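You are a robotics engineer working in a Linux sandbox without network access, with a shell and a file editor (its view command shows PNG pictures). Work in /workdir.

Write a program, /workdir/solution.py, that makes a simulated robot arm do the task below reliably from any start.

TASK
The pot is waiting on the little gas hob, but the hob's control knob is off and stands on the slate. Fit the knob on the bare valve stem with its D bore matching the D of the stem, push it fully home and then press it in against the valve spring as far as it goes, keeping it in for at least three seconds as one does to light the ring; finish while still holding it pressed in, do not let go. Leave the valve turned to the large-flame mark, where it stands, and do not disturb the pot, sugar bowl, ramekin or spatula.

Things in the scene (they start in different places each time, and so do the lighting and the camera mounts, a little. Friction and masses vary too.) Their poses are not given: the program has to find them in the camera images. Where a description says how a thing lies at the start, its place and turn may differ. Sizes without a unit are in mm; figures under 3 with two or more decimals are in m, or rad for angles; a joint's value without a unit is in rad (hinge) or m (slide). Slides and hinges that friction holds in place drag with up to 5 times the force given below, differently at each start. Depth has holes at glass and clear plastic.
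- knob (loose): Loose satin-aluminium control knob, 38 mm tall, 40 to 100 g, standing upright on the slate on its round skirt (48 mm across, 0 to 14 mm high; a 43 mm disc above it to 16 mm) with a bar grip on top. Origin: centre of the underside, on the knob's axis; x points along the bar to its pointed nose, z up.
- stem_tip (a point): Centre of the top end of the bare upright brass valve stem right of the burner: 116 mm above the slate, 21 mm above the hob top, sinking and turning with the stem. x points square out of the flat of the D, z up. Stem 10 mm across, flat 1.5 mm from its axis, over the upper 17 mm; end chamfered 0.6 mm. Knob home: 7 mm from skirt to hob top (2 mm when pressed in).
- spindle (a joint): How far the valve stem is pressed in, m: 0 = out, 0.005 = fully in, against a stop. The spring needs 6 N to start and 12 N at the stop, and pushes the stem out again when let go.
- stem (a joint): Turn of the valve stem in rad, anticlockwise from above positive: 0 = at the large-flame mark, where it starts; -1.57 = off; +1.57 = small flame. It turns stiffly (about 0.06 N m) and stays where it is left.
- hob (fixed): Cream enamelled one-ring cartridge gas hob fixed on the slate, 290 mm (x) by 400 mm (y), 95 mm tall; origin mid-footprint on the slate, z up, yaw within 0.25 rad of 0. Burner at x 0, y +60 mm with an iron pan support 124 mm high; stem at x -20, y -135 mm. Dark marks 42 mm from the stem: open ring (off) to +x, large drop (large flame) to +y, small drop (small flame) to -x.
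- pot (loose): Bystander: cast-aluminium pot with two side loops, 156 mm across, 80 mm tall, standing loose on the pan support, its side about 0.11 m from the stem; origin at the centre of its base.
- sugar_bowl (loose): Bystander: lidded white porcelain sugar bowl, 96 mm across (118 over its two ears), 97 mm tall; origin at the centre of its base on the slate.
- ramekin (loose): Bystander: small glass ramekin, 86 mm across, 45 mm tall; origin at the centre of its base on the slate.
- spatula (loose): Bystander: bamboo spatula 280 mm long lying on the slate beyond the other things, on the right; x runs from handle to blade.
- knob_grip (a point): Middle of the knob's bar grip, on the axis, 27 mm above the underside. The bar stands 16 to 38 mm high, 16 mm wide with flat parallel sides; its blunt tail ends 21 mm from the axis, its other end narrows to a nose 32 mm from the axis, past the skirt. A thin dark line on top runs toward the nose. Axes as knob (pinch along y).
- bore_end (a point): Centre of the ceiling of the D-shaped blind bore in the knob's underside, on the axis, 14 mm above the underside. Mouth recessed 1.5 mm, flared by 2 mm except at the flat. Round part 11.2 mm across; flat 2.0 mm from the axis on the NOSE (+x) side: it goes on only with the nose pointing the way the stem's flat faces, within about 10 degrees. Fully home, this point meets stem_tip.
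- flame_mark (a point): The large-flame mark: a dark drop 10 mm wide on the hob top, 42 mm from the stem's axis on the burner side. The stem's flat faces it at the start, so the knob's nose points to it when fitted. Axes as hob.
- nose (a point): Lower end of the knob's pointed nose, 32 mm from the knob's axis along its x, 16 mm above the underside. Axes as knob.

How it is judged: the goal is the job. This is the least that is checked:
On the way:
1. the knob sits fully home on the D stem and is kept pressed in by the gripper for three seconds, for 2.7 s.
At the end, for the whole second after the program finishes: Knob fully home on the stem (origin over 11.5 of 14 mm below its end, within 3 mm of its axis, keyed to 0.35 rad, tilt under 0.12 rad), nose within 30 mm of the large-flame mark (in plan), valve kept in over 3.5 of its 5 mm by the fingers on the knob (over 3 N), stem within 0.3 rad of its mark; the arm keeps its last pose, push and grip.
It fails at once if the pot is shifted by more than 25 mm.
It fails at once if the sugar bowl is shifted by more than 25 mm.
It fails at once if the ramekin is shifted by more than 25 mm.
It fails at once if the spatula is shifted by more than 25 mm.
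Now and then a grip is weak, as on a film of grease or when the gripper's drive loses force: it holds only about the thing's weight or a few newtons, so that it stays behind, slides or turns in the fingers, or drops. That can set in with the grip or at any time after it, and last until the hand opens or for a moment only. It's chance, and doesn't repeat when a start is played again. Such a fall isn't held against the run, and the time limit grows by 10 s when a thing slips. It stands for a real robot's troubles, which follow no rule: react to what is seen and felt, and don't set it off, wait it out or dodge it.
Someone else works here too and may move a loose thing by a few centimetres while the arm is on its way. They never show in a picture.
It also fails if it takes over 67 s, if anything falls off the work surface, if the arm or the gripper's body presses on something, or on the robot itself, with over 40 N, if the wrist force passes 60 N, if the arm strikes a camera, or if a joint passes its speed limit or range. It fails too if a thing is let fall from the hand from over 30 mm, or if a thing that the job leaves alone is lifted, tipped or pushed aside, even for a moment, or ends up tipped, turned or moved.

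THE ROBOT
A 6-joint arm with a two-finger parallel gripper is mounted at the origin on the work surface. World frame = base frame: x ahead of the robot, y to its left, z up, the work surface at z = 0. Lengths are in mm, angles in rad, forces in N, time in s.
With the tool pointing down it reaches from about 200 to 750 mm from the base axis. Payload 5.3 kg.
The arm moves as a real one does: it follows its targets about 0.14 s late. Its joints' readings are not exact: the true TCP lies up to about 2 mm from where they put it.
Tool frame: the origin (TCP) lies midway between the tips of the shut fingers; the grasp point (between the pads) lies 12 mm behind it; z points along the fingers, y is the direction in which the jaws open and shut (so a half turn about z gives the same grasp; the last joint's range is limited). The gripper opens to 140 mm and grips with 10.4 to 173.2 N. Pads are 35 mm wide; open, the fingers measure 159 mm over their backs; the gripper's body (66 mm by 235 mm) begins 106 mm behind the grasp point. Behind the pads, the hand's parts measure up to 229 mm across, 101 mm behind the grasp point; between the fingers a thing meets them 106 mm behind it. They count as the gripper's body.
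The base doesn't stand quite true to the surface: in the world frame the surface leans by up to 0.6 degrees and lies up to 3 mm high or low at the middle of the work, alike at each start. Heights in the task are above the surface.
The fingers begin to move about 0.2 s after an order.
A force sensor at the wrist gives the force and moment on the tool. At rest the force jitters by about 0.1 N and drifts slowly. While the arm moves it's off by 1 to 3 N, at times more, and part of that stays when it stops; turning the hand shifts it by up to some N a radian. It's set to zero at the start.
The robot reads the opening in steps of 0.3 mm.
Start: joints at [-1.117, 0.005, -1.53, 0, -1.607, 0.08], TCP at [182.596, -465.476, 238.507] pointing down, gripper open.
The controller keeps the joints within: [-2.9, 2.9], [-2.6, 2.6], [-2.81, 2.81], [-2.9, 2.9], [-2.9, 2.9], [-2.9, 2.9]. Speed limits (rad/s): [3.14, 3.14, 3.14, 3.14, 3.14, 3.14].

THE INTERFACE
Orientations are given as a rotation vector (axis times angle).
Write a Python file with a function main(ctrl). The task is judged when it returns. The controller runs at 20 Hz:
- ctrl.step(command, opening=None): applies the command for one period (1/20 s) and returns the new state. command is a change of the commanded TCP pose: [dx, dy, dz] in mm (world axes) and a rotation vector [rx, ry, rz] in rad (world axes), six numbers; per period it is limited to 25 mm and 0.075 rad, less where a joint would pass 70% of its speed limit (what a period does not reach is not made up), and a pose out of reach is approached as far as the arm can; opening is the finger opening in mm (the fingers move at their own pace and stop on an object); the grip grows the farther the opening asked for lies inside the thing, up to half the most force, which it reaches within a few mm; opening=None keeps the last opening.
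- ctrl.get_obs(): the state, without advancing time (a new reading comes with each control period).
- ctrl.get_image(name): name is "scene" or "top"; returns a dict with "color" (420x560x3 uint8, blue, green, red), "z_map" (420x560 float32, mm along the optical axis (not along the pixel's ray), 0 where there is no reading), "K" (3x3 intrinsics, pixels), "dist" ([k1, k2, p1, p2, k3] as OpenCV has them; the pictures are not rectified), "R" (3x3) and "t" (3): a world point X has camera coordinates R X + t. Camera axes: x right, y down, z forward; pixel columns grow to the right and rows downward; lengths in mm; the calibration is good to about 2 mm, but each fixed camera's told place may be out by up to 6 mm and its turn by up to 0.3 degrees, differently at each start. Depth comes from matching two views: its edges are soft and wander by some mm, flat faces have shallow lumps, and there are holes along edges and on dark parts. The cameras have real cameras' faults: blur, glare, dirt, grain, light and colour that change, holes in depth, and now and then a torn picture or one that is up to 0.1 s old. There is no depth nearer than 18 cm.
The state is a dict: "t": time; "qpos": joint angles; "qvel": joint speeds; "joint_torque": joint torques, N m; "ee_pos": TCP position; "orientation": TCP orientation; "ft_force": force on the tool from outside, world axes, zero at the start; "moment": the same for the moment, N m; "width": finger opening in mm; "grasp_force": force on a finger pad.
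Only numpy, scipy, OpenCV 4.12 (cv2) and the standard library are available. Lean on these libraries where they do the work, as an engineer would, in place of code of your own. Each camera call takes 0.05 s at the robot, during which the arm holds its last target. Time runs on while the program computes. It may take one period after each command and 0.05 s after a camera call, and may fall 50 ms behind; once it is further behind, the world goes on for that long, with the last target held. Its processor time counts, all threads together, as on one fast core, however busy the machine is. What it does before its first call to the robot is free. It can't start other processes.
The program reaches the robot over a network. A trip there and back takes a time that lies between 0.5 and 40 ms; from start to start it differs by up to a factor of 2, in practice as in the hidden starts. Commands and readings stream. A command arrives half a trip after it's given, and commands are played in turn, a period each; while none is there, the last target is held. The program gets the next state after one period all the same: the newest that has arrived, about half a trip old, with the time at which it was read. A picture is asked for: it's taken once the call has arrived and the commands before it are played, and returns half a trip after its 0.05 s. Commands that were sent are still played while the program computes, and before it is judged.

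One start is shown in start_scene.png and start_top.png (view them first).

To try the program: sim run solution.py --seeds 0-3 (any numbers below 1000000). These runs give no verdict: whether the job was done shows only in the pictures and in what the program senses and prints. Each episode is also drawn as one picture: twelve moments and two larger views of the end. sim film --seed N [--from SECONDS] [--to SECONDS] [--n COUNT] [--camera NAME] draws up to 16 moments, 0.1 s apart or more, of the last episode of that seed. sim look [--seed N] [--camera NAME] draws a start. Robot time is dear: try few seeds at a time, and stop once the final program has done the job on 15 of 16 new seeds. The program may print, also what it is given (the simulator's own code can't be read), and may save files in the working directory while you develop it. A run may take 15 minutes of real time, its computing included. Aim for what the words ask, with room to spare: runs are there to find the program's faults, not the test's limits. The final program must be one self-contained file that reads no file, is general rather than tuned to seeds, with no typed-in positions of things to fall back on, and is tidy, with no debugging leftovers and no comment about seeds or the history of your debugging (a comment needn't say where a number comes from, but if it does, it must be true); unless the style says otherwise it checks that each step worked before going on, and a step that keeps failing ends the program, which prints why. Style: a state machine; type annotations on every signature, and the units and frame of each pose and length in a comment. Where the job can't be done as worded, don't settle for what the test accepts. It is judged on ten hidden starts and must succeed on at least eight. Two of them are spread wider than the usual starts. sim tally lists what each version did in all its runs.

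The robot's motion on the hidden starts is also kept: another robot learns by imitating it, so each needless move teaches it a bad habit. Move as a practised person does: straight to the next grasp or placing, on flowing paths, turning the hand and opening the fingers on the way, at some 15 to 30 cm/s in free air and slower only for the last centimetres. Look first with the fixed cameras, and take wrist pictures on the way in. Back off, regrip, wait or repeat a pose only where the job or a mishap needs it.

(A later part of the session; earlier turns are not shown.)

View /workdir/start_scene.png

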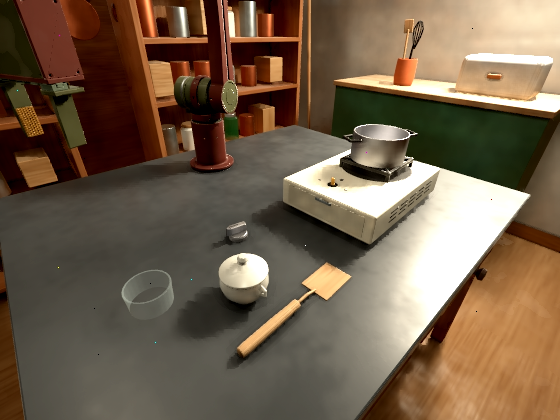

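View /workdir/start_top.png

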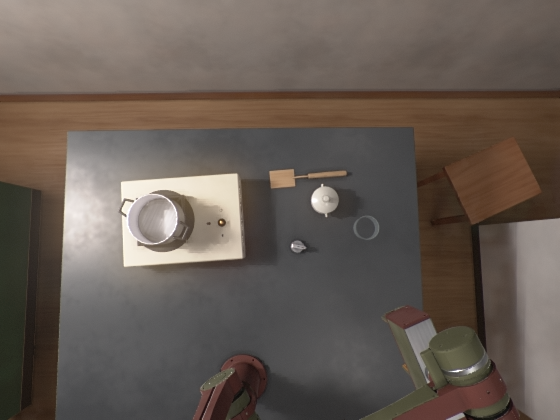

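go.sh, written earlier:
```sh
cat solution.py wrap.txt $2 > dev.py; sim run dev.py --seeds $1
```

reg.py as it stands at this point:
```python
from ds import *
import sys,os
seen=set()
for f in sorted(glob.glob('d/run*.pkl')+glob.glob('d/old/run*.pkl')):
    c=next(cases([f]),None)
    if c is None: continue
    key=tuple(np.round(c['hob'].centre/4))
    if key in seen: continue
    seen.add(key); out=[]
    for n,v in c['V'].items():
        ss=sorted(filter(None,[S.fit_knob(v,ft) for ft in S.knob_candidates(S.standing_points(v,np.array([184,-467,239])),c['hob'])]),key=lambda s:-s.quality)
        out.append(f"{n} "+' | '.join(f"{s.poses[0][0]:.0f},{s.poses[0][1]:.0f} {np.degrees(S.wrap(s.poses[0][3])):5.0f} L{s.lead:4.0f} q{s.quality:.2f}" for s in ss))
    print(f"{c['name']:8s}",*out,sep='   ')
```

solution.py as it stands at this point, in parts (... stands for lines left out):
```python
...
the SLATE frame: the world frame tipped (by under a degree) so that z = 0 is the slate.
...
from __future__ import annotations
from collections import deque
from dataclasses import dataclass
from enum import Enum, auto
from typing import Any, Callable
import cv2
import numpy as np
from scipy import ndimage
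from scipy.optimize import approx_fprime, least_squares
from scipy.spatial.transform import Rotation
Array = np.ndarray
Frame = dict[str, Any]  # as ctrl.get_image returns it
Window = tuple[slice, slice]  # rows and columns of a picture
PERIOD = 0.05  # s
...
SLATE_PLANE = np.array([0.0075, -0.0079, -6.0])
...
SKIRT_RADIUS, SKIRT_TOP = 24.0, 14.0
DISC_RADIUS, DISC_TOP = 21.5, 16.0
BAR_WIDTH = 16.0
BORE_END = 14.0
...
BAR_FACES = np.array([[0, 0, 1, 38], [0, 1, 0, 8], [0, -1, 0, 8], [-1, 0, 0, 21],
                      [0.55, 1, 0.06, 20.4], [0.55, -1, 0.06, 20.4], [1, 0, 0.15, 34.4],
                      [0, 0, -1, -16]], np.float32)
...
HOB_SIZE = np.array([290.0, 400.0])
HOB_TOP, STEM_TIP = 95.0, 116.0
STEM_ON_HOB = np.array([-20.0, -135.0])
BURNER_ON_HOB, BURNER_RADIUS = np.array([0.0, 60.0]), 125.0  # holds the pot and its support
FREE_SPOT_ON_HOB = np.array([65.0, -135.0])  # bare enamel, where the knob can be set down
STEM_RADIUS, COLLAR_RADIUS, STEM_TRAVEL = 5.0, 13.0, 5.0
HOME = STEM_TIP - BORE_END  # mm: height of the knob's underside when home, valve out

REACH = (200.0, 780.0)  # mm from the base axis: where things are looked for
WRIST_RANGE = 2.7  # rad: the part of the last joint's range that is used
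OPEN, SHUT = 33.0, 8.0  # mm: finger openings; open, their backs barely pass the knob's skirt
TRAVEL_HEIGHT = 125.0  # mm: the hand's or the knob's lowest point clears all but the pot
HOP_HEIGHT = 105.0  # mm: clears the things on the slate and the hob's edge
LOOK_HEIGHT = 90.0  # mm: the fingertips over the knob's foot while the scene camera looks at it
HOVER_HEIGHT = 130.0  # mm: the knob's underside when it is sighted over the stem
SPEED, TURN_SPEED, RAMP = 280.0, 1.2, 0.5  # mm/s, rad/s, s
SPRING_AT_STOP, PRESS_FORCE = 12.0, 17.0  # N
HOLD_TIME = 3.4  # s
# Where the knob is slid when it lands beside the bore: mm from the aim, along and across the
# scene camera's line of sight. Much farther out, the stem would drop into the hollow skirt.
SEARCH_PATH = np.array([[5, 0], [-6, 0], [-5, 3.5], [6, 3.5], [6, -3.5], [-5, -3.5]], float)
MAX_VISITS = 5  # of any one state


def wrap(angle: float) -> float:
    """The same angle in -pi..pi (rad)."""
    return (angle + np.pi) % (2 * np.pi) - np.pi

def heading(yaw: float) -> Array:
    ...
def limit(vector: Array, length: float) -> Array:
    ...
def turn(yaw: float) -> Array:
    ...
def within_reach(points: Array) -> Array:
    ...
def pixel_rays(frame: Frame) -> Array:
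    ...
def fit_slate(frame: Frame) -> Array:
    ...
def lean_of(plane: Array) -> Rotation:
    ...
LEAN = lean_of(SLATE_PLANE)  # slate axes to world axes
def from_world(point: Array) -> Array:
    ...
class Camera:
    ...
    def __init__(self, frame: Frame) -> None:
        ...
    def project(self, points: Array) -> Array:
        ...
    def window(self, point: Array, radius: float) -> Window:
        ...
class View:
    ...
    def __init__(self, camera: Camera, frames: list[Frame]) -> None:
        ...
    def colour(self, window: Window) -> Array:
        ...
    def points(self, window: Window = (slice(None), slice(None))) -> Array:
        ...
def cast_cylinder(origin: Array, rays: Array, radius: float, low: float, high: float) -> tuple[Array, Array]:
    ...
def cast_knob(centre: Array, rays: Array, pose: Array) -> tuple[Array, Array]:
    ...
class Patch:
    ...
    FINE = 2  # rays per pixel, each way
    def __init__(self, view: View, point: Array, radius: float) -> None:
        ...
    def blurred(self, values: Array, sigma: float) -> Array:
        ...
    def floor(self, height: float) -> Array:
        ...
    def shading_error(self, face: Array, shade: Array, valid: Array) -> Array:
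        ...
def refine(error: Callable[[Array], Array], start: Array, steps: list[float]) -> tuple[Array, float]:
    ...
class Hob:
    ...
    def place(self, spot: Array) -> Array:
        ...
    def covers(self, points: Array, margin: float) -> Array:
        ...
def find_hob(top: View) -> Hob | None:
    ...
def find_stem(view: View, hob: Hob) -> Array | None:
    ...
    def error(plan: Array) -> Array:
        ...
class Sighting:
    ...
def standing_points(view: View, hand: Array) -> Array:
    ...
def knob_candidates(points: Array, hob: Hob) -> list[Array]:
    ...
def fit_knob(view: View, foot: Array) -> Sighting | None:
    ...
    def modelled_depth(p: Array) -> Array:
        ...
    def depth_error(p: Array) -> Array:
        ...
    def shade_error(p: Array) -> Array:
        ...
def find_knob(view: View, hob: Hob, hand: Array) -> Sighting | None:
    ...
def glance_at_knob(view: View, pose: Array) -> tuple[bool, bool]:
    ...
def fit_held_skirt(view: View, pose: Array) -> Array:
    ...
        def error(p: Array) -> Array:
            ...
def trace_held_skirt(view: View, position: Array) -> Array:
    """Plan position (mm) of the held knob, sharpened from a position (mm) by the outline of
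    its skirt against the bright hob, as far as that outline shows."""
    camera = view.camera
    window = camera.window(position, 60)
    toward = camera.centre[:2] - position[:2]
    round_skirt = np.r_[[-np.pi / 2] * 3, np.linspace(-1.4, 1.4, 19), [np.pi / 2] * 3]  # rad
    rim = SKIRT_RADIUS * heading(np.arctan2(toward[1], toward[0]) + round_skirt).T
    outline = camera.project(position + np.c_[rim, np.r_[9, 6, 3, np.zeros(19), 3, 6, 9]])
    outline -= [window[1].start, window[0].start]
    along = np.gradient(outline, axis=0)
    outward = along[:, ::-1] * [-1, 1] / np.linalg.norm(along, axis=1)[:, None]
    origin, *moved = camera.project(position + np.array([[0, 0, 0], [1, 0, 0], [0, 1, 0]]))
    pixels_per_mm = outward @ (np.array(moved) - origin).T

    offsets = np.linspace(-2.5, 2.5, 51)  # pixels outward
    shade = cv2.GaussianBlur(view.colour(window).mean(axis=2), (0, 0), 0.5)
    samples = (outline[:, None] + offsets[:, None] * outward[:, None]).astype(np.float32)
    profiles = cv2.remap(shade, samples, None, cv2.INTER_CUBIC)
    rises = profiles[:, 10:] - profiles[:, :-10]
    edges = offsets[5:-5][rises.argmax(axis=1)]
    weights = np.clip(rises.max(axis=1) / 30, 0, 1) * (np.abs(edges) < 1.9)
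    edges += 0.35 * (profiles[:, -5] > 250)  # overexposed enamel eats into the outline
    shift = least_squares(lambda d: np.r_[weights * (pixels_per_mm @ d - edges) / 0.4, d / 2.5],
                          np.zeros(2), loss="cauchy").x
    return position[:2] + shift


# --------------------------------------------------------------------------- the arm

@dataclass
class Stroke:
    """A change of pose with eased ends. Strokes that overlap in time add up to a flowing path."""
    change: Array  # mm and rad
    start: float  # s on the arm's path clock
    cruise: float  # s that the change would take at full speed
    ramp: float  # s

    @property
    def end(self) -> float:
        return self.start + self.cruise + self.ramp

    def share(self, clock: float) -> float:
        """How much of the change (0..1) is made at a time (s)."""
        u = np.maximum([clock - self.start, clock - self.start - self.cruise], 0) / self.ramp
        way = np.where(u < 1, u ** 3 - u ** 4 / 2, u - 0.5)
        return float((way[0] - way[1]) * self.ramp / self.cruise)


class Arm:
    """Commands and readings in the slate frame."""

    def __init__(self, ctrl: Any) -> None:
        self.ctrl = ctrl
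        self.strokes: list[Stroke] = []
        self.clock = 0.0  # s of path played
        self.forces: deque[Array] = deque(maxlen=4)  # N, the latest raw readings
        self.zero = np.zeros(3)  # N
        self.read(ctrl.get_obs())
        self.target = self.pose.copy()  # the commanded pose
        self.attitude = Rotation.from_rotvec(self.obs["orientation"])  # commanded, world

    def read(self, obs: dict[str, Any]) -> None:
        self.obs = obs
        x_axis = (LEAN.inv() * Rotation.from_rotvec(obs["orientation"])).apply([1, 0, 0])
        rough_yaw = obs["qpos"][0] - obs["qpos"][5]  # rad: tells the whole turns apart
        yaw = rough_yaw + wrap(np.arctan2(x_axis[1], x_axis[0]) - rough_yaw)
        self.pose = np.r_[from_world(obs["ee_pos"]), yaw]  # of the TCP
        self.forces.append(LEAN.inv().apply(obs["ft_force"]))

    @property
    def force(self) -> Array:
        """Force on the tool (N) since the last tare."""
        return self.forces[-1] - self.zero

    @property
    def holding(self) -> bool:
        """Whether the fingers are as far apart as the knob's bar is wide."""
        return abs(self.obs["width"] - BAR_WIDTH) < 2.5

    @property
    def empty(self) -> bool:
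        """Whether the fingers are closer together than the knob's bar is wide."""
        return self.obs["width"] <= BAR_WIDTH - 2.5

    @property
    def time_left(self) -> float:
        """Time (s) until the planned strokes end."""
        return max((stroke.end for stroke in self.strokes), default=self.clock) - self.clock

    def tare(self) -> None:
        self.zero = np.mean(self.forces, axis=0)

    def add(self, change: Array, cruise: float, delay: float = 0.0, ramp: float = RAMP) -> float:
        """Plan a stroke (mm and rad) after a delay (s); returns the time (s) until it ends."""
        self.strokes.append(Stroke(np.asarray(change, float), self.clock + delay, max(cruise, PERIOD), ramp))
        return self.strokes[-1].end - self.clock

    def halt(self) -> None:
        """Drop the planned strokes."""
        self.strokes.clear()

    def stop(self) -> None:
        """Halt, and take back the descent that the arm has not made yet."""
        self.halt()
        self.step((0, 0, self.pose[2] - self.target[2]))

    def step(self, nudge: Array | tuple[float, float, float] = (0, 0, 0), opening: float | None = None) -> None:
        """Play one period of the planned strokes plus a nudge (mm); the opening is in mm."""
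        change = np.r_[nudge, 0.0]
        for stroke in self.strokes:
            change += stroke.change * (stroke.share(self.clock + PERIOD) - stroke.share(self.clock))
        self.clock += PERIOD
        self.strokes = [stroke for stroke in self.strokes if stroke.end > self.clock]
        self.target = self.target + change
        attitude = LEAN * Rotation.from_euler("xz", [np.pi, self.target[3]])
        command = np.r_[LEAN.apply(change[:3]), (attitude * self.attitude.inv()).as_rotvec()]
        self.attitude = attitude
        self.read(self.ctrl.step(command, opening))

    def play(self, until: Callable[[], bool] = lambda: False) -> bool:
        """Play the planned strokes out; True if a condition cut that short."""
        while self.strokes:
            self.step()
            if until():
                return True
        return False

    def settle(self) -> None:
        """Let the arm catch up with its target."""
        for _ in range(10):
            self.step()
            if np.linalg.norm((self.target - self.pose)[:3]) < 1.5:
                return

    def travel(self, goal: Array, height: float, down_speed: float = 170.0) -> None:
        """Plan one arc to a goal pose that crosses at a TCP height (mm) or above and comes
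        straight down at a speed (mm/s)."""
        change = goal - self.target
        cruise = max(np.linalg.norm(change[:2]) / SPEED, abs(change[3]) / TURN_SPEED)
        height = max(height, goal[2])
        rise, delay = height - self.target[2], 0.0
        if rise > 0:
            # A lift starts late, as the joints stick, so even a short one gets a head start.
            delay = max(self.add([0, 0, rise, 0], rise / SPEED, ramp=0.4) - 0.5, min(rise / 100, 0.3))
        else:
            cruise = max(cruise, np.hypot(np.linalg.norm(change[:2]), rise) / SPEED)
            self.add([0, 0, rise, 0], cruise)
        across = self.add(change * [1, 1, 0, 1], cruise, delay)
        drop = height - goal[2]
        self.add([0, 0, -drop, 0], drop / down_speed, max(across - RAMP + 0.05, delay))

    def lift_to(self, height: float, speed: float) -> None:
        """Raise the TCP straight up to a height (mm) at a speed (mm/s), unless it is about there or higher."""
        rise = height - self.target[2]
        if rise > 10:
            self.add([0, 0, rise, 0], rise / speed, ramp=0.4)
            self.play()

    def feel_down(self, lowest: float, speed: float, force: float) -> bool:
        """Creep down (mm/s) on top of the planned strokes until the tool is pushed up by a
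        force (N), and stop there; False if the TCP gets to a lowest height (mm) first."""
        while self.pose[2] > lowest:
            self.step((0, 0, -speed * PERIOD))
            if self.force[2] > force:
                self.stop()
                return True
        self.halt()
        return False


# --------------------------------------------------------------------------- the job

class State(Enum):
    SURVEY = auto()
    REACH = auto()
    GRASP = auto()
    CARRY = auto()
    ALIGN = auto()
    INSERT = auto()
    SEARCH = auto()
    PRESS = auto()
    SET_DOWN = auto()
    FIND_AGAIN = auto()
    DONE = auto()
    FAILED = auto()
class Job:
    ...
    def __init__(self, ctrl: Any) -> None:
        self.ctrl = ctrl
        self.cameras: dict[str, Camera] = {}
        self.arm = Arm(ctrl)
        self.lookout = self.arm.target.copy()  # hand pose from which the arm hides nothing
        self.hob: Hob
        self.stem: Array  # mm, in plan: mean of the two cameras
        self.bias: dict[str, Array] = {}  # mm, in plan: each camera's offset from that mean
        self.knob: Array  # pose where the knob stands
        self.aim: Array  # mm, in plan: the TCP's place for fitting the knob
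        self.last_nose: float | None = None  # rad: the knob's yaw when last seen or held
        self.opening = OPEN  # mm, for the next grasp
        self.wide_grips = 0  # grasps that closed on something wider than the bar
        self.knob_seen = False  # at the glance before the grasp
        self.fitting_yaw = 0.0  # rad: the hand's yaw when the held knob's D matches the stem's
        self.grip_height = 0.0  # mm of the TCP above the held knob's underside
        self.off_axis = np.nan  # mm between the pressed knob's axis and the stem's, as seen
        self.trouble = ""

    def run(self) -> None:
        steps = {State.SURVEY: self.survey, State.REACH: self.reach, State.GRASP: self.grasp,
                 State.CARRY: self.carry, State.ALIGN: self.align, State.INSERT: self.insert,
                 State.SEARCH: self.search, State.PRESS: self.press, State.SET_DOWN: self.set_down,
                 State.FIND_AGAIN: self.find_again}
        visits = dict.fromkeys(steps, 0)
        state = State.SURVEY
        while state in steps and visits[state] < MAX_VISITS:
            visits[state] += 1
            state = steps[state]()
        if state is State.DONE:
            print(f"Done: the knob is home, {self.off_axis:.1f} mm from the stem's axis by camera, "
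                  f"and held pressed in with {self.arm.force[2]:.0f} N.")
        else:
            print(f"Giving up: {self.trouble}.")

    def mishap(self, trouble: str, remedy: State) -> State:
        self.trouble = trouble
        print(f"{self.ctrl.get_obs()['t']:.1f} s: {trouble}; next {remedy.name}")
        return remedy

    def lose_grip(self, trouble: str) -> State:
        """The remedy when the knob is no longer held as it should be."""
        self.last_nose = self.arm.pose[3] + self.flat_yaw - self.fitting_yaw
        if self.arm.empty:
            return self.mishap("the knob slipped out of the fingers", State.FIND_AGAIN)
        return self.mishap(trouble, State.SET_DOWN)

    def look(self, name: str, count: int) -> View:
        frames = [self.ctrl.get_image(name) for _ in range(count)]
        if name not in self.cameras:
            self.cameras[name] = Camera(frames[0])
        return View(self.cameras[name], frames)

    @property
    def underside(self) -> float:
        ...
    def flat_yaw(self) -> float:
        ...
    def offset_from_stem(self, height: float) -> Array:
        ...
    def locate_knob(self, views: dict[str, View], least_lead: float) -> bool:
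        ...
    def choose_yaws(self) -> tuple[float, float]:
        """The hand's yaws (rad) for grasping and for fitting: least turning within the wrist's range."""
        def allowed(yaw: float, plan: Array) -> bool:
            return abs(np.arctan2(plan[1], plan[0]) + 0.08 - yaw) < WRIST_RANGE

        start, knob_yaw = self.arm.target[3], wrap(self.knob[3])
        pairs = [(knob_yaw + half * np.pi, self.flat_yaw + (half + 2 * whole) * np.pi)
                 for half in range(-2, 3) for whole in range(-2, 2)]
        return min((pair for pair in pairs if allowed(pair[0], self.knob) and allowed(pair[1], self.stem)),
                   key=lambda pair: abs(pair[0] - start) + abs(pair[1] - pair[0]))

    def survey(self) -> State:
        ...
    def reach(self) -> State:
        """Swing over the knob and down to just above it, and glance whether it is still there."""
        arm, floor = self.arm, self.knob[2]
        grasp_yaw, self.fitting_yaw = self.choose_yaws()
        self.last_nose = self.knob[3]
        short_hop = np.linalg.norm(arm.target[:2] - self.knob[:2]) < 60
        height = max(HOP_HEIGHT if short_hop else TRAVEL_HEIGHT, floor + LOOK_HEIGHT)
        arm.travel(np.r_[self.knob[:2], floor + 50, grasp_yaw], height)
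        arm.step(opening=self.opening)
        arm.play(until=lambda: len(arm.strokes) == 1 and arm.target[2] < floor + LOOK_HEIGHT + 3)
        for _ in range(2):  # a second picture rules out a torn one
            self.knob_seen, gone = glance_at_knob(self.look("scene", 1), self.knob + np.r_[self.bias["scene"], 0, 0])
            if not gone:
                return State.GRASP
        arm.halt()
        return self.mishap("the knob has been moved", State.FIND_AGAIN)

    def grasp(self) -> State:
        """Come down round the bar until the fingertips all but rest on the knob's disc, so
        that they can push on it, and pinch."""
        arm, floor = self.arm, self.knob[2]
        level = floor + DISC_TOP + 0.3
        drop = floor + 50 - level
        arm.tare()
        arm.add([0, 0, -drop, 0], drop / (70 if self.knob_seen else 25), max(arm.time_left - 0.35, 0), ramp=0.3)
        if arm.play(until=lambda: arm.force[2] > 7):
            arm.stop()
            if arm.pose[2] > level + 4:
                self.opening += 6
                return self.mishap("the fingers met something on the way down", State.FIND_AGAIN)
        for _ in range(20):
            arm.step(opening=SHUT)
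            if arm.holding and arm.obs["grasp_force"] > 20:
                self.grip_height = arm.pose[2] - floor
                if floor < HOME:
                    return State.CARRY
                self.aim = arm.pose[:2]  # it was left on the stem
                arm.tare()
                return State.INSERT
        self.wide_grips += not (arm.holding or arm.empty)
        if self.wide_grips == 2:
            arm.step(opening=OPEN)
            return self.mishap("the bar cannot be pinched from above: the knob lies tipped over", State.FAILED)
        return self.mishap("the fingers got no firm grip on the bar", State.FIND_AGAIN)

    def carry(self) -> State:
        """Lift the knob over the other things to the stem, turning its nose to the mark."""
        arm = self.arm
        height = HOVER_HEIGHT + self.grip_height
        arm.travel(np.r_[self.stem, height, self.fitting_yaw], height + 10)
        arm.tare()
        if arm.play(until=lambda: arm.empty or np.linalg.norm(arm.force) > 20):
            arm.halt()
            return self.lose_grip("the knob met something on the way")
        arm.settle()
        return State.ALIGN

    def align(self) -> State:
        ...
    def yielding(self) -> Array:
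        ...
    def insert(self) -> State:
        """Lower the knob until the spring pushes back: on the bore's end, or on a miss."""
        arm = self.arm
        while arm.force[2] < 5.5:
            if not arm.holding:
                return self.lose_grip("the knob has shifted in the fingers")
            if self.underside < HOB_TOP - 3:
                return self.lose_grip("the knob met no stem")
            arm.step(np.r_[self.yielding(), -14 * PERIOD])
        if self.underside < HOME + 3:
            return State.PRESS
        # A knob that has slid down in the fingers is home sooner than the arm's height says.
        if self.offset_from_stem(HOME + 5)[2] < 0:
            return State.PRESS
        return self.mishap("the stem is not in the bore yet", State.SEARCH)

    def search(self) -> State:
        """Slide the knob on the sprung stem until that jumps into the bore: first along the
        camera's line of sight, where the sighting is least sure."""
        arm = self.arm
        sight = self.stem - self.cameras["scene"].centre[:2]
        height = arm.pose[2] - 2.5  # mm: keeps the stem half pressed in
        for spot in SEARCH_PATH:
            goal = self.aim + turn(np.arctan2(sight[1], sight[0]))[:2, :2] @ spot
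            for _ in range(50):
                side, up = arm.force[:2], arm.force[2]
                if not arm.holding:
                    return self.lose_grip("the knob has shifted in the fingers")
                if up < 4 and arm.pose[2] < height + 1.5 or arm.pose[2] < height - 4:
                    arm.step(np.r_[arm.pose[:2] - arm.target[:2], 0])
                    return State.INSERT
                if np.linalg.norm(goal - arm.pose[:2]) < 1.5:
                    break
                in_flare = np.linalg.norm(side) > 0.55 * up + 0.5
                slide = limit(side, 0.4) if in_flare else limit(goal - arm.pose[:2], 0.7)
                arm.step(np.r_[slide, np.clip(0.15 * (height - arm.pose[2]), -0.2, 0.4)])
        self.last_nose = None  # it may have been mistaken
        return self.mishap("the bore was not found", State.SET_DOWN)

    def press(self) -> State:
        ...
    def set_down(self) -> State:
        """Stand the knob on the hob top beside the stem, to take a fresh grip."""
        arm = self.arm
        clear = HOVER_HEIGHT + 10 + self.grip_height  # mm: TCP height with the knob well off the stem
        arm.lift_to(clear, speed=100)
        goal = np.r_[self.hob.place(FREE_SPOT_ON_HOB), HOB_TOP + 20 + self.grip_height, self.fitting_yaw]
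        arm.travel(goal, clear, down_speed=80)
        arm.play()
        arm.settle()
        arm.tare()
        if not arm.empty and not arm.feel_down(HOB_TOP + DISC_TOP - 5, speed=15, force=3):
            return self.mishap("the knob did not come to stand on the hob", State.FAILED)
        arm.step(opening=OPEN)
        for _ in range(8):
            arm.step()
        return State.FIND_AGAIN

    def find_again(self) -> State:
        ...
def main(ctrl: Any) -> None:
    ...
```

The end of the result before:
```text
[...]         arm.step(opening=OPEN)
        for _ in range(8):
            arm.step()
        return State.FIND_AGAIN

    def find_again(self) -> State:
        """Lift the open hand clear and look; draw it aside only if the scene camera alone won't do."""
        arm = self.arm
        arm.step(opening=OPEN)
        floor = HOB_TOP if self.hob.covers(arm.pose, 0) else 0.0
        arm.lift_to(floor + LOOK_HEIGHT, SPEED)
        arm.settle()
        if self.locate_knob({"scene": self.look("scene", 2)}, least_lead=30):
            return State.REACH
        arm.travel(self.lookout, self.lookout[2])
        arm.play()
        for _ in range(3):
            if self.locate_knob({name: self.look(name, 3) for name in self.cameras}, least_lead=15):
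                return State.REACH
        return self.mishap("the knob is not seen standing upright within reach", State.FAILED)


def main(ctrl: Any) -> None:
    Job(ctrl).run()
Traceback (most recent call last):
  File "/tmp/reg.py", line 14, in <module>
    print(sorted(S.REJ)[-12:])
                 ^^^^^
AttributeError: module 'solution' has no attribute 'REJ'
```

```bash
cd /workdir; python3 - <<'E'
s=open('solution.py').read()
def cut(a,b,new):
    global s
    i=s.index(a); j=s.index(b,i); s=s[:i]+new+s[j:]
def rep(a,b):
    global s
    assert a in s,a
    s=s.replace(a,b)
cut("    def grasp(self)","    def carry(",'''    def descend(self) -> State:
        """Come down round the bar until the fingertips all but rest on the knob's disc, so
        that they can push on it whatever the grip."""
        arm, floor = self.arm, self.knob[2]
        level = floor + DISC_TOP + 0.3
        drop = floor + APPROACH_HEIGHT - level
        speed = 70 if self.knob_seen else 25  # mm/s
        arm.tare()
        arm.add([0, 0, -drop, 0], drop / speed, max(arm.time_left - 0.35, 0), ramp=0.3)
        if arm.play(until=lambda: arm.force[2] > 7):
            arm.stop()
            if arm.pose[2] > level + 4:
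                self.opening += 6
                return self.mishap("the fingers met something on the way down", State.FIND_AGAIN)
        return State.PINCH

    def pinch(self) -> State:
        """Close on the bar, and check by width and force that it is firmly held."""
        arm, floor = self.arm, self.knob[2]
        for _ in range(14):
            arm.step(opening=SHUT)
            if arm.holding and arm.obs["grasp_force"] > 20:
                self.grip_height, self.searches = arm.pose[2] - floor, 0
                if floor < HOME:
                    return State.CARRY
                self.aim = arm.pose[:2]  # it was left on the stem
                arm.tare()
                return State.INSERT
        on_bar, on_nothing = arm.holding, arm.empty
        arm.open_fingers()
        if on_bar:
            return self.mishap("the grip is weak", State.PINCH)
        self.wide_grips += not on_nothing
        if self.wide_grips == 2:
            return self.mishap("the bar cannot be pinched from above: the knob seems tipped over", State.FAILED)
        return self.mishap("the fingers did not close on the bar", State.FIND_AGAIN)

''')
rep("    GRASP = auto()\n","    DESCEND = auto()\n    PINCH = auto()\n")
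rep("return State.GRASP","return State.DESCEND")
cut("        steps = {State.SURVEY","        visits =",'''        steps = {State.SURVEY: self.survey, State.REACH: self.reach, State.DESCEND: self.descend,
                 State.PINCH: self.pinch, State.CARRY: self.carry, State.ALIGN: self.align,
                 State.INSERT: self.insert, State.SEARCH: self.search, State.PRESS: self.press,
                 State.SET_DOWN: self.set_down, State.FIND_AGAIN: self.find_again}
''')
rep("floor + 50, grasp_yaw","floor + APPROACH_HEIGHT, grasp_yaw")
rep("HOVER_HEIGHT = 130","APPROACH_HEIGHT = 50.0  # mm: the fingertips over the knob's foot where the slow descent begins\nHOVER_HEIGHT = 130")
rep("MAX_VISITS = 5  # of any one state","MAX_VISITS = 8  # of any one state\nMAX_SEARCHES = 3  # with any one grip")
rep('''        return self.mishap("the stem is not in the bore yet", State.SEARCH)''','''        self.searches += 1
        if self.searches > MAX_SEARCHES:
            return self.lose_grip("the knob keeps catching on the stem")
        return self.mishap("the stem is not in the bore yet", State.SEARCH)''')
rep("        self.knob_seen = False","        self.searches = 0  # for the bore, with the present grip\n        self.knob_seen = False")
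rep('''        arm.step(opening=OPEN)
        for _ in range(8):
            arm.step()
''','''        arm.open_fingers()
''')
rep('''    def travel(self''','''    def open_fingers(self) -> None:
        """Let go, and wait for the fingers."""
        for _ in range(12):
            self.step(opening=OPEN)
            if self.obs["width"] > OPEN - 3:
                return

    def travel(self''')
rep('''        """Creep down (mm/s) on top of the planned strokes until the tool is pushed up by a
        force (N), and stop there; False if the TCP gets to a lowest height (mm) first."""''','''        """Creep down (mm/s) until the tool is pushed up by a force (N), and stop there;
        False if the TCP gets to a lowest height (mm) first."""''')
rep('''        self.halt()
        return False
''','''        return False
''')
rep("if up < 4 and arm.pose[2] < height + 1.5 or arm.pose[2] < height - 4:","if (up < 4 and arm.pose[2] < height + 1.5) or arm.pose[2] < height - 4:")
rep("def add(self, change: Array,","def add(self, change: Array | list[float],")
rep("            return abs(np.arctan2(plan[1], plan[0]) + 0.08 - yaw) < WRIST_RANGE","            base_joint = np.arctan2(plan[1], plan[0]) + 0.08  # rad, near enough\n            return abs(base_joint - yaw) < WRIST_RANGE")
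rep('''        """The hand's yaws''','''        """The hand's yaws''')
rep('''    def tare(self) -> None:
''','''    def tare(self) -> None:
        """Take the latest force readings as zero."""
''')
rep('''    def read(self, obs: dict[str, Any]) -> None:
''','''    def read(self, obs: dict[str, Any]) -> None:
        """Take in a state from the controller (world frame)."""
''')
rep('''    def mishap(self, trouble: str, remedy: State) -> State:
''','''    def mishap(self, trouble: str, remedy: State) -> State:
        """Report a trouble and pass on the state that deals with it."""
''')
rep('''    def look(self, name: str, count: int) -> View:
''','''    def look(self, name: str, count: int) -> View:
        """Take a number of pictures with one camera."""
''')
open('solution.py','w').write(s)
E
cat > i1.txt <<'E'
def _drop(j):
    if hasattr(j,'_d'): return
    j._d=1; sp=j.ctrl; f=sp.step; n=[0]
    def st(cmd,opening=None):
        if n[0] or j.arm.target[2]>135:
            n[0]+=1
            if n[0]==1: opening=19
            if n[0]==7: opening=8; sp.step=f
        return f(cmd,opening)
    sp.step=st
DEV['carry']=_drop
E
cat > i2.txt <<'E'
def _bad(j):
    if hasattr(j,'_d'): return
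    j._d=1; f=j.offset_from_stem
    def g(h): j.offset_from_stem=f; return f(h)+[15,0,0]
    j.offset_from_stem=g
DEV['press']=_bad
E
mv d/run*.pkl d/old/; sh go.sh 19 i1.txt | cut -c1-170; sh go.sh 22 i2.txt | cut -c1-170; sh go.sh 23-30 | grep -vE "pose \[|drawn" | cut -c1-200; python3 ds.py 'd/run*.pkl'
```

```text
seed 19: ran (18.94 s, 0.45 s of it while the program computed)
  peaks (forces smoothed over 0.04 s; joint_speed as a share of its limit): {'wrist_N': 24.86, 'joint_speed': 0.34}
  printed:
     0.88 survey     pose [ 184.3 -467.1  239.    -1.2] F [0. 0. 0.] w 140.2 g 0 under 239.0 (array([ 478.6, -404. ,    0. ]), 71, array([516.3,  66.1]), array([-2.2, -0.
     2.62 reach      pose [ 469.  -404.1  118.    -1.9] F [-0.1  1.  -1.4] w 32.9 g 0 under 118.0 
     3.58 descend    pose [ 478.6 -404.2   19.3   -1.9] F [-0.5  0.3 -0.3] w 32.9 g 0 under 19.3 
     3.92 pinch      pose [ 478.8 -404.3   16.9   -1.9] F [-0.1 -0.   1.2] w 15.6 g 87 under 0.0 
    5.1 s: the knob slipped out of the fingers; next FIND_AGAIN
     5.12 carry      pose [ 488.3 -301.3  156.5   -1.9] F [-0.8 -0.2 -0.1] w 12.3 g 0 under 139.6 
     5.71 find_again pose [ 490.9 -251.9  157.    -1.9] F [ 0.2  0.9 -0.3] w 16.2 g 0 under 140.0 (array([ 476.7, -330.6,    0. ]), 9, array([516.3,  66.1]), array([-2.2,
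     7.25 reach      pose [ 479.5 -327.7  119.5   -3. ] F [-0.  -0.4  2.1] w 32.9 g 0 under 102.5 
     8.20 descend    pose [ 476.6 -330.9   18.9   -3. ] F [-0.1  0.2 -1.9] w 32.9 g 0 under 2.0 
     8.55 pinch      pose [ 476.9 -331.    16.9   -3. ] F [ 0.2  0.  -1.3] w 15.6 g 87 under 0.0 
    11.15 carry      pose [515.8  65.6 148.   -1.8] F [-0.  -0.1 -0.7] w 15.6 g 87 under 131.1 
    12.22 align      pose [517.   69.  135.2  -1.8] F [ 0.1 -0.2 -0.3] w 15.6 g 87 under 118.2 ('aim', array([517.1,  68.4]))
    13.57 insert     pose [516.9  68.2 118.3  -1.8] F [-3.3  0.3  6. ] w 15.6 g 87 under 101.4 
    17.60 press      pose [517.   68.2 113.4  -1.8] F [-8.1  2.  24.3] w 15.6 g 87 under 96.5 
    Done: the knob is home, 1.1 mm from the stem's axis by camera, and held pressed in with 24 N.
    run 16260
seed 19 drawn, picture: /workdir/pics/film_41_19.png
1 run
seed 22: ran (29.72 s, 0.47 s of it while the program computed)
  peaks (forces smoothed over 0.04 s; joint_speed as a share of its limit): {'wrist_N': 23.21, 'joint_speed': 0.24}
  printed:
     0.82 survey     pose [ 184.4 -467.1  239.    -1.2] F [0. 0. 0.] w 140.2 g 0 under 239.0 (array([ 488.6, -404.6,    0. ]), -5, array([549.7, -18.7]), array([1.1, 3.6]
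     2.61 reach      pose [ 482.  -404.2  114.4   -0.1] F [ 0.7  0.6 -0.4] w 32.9 g 0 under 114.4 
     3.56 descend    pose [ 488.6 -404.8   18.5   -0.1] F [-1.1 -1.2 -1.2] w 32.9 g 0 under 18.5 
     3.91 pinch      pose [ 488.8 -405.    17.    -0.1] F [-1.4 -1.3 -0.4] w 15.6 g 87 under 0.0 
     6.66 carry      pose [549.8 -19.5 148.    1.6] F [ 0.1  0.1 -0.6] w 15.6 g 87 under 131.1 
     7.76 align      pose [553.4 -20.6 133.8   1.6] F [-0.3  0.5 -0.1] w 15.6 g 87 under 116.8 ('aim', array([553.5, -20.4]))
    8.5 s: the stem is not in the bore yet; next SEARCH
     8.47 insert     pose [553.9 -21.  131.1   1.6] F [-1.2  0.6  6. ] w 15.6 g 87 under 114.2 
     9.12 search     pose [550.5 -19.1 126.    1.6] F [ 6.  -1.2 -0.3] w 15.6 g 87 under 109.0 
    10.17 insert     pose [552.3 -19.4 118.1   1.6] F [-4.5  1.4  6.4] w 15.6 g 87 under 101.2 
    11.5 s: the stem is in the hollow of the skirt, not in the bore; next SET_DOWN
    11.52 press      pose [552.3 -19.4 113.5   1.6] F [-7.3  0.8 22.7] w 15.6 g 87 under 96.6 
    15.82 set_down   pose [633.7 -16.4 111.7   1.6] F [ 1.5 -0.4  1. ] w 30.3 g 0 under 94.7 
    17.12 find_again pose [633.4 -17.  183.8   1.6] F [-0.1 -0.2  0.5] w 32.9 g 0 under 166.8 (array([631.5, -15.5,  95. ]), 91, array([549.7, -18.7]), array([1.1, 3.6]))
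    17.75 reach      pose [632.1 -17.  176.4   1.6] F [ 1.4 -0.7  1. ] w 32.9 g 0 under 159.5 
    18.55 descend    pose [631.4 -15.3 114.6   1.6] F [ 0.   0.1 -1.3] w 32.9 g 0 under 97.6 
    18.90 pinch      pose [631.7 -15.8 111.9   1.6] F [-1.   0.1 -0.5] w 15.6 g 87 under 95.0 
    20.30 carry      pose [549.9 -19.2 148.2   1.6] F [-0.  -0.  -0.8] w 15.6 g 87 under 131.2 
    21.40 align      pose [554.4 -20.2 135.7   1.6] F [ 0.1  0.  -0.2] w 15.6 g 87 under 118.8 ('aim', array([554.1, -20.1]))
    22.3 s: the stem is not in the bore yet; next SEARCH
    22.30 insert     pose [554.5 -20.7 128.3   1.6] F [-0.8  0.6  6.5] w 15.9 g 24 under 111.4 
    23.10 search     pose [550.4 -16.9 122.3   1.6] F [ 6.8 -1.  -0.5] w 15.9 g 24 under 105.3 
    24.35 insert     pose [552.2 -17.8 116.3   1.6] F [-5.7 -0.5  5.7] w 15.9 g 26 under 99.4 
    28.35 press      pose [552.2 -17.8 111.1   1.6] F [-7.3 -0.5 22.3] w 15.9 g 24 under 94.2 
    Done: the knob is home, 2.3 mm from the stem's axis by camera, and held pressed in with 22 N.
    run 49714
seed 22 drawn, picture: /workdir/pics/film_42_22.png
1 run
seed 23: ran (21.62 s, 0.54 s of it while the program computed)
  peaks (forces smoothed over 0.04 s; joint_speed as a share of its limit): {'wrist_N': 22.39, 'joint_speed': 0.33}; upsets: ['knob was moved 27 mm at 1.9 s']
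  printed:
    3.0 s: the knob has been moved; next FIND_AGAIN
    Done: the knob is home, 0.6 mm from the stem's axis by camera, and held pressed in with 23 N.
    run 34544
seed 24: ran (15.44 s, 0.45 s of it while the program computed)
  peaks (forces smoothed over 0.04 s; joint_speed as a share of its limit): {'wrist_N': 23.59, 'joint_speed': 0.27}; upsets: ['knob was moved 35 mm at 1.5 s']
  printed:
    2.4 s: the knob has been moved; next FIND_AGAIN
    Done: the knob is home, 1.2 mm from the stem's axis by camera, and held pressed in with 23 N.
    run 36501
seed 25: ran (15.3 s, 0.37 s of it while the program computed)
  peaks (forces smoothed over 0.04 s; joint_speed as a share of its limit): {'wrist_N': 21.02, 'joint_speed': 0.47}
  printed:
    Done: the knob is home, 1.6 mm from the stem's axis by camera, and held pressed in with 21 N.
    run 21239
seed 26: ran (14.44 s, 0.38 s of it while the program computed)
  peaks (forces smoothed over 0.04 s; joint_speed as a share of its limit): {'wrist_N': 22.34, 'joint_speed': 0.49}
  printed:
    Done: the knob is home, 0.9 mm from the stem's axis by camera, and held pressed in with 22 N.
    run 63070
seed 27: ran (16.72 s, 0.47 s of it while the program computed)
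  peaks (forces smoothed over 0.04 s; joint_speed as a share of its limit): {'wrist_N': 23.97, 'joint_speed': 0.54}; upsets: ['knob was moved 32 mm at 1.9 s']
  printed:
    3.0 s: the knob has been moved; next FIND_AGAIN
    9.9 s: the stem is not in the bore yet; next SEARCH
    Done: the knob is home, 0.6 mm from the stem's axis by camera, and held pressed in with 24 N.
    run 53604
seed 28: ran (14.35 s, 0.35 s of it while the program computed)
  peaks (forces smoothed over 0.04 s; joint_speed as a share of its limit): {'wrist_N': 23.27, 'joint_speed': 0.17}
  printed:
    Done: the knob is home, 1.5 mm from the stem's axis by camera, and held pressed in with 23 N.
    run 39154
seed 29: ran (14.45 s, 0.38 s of it while the program computed)
  peaks (forces smoothed over 0.04 s; joint_speed as a share of its limit): {'wrist_N': 23.5, 'joint_speed': 0.39}
  printed:
    Done: the knob is home, 2.4 mm from the stem's axis by camera, and held pressed in with 24 N.
    run 11376
seed 30: ran (14.42 s, 0.35 s of it while the program computed)
  peaks (forces smoothed over 0.04 s; joint_speed as a share of its limit): {'wrist_N': 23.33, 'joint_speed': 0.26}
  printed:
    Done: the knob is home, 0.6 mm from the stem's axis by camera, and held pressed in with 23 N.
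    run 39281
8 run
11376.0  [-0.4 -1.3  0.4 -0.3  0.5  1.2 -5.5] [ 2.3  0.7 -3.1]
16260.0  [ 1.2 -1.1 -0.2  0.4  0.3  1.2  1.9] [-0.6 -1.   0.1]
21239.0  [ 2.8 -2.  -1.5 -0.9  1.1  2.5  0.2] [-0.   1.6 -4.3]
34544.0  [-1.4 -1.7 -0.8 -4.3  0.5 -0.7  1.1] [-0.2  0.6  0.8]
36501.0  [ 0.6 -1.9  0.2  0.  -0.5 -3.3  1.6] [ 1.2 -0.  -1.8]
39154.0  [-0.5 -0.3  2.   1.   1.1 -3.7 -1.2] [ 0.7  1.4 -1. ]
39281.0  [-0.7 -2.1  0.7 -0.7  0.6 -3.6 -1.6] [ 0.6 -0.  -0.9]
49714.0 [-3.9  2.  -0.2]
49714.1  [ 2.7 -0.4 -2.9 -0.5  0.9 -0.9  2.4] [-1.8  1.5 -0. ]
53604.0  [ 1.2 -1.1  2.5  2.5  0.  -2.9 -8.2] [ 0.1  0.6 -0.5]
63070.0  [-0.2  0.2 -0.1 -0.1  0.5  0.6  0.9] [ 0.5 -0.8  1.1]
mean [ 0.5 -1.2  0.  -0.3  0.5 -1.  -0.8] sd [1.4 0.7 1.5 1.6 0.5 2.2 3.3]
```

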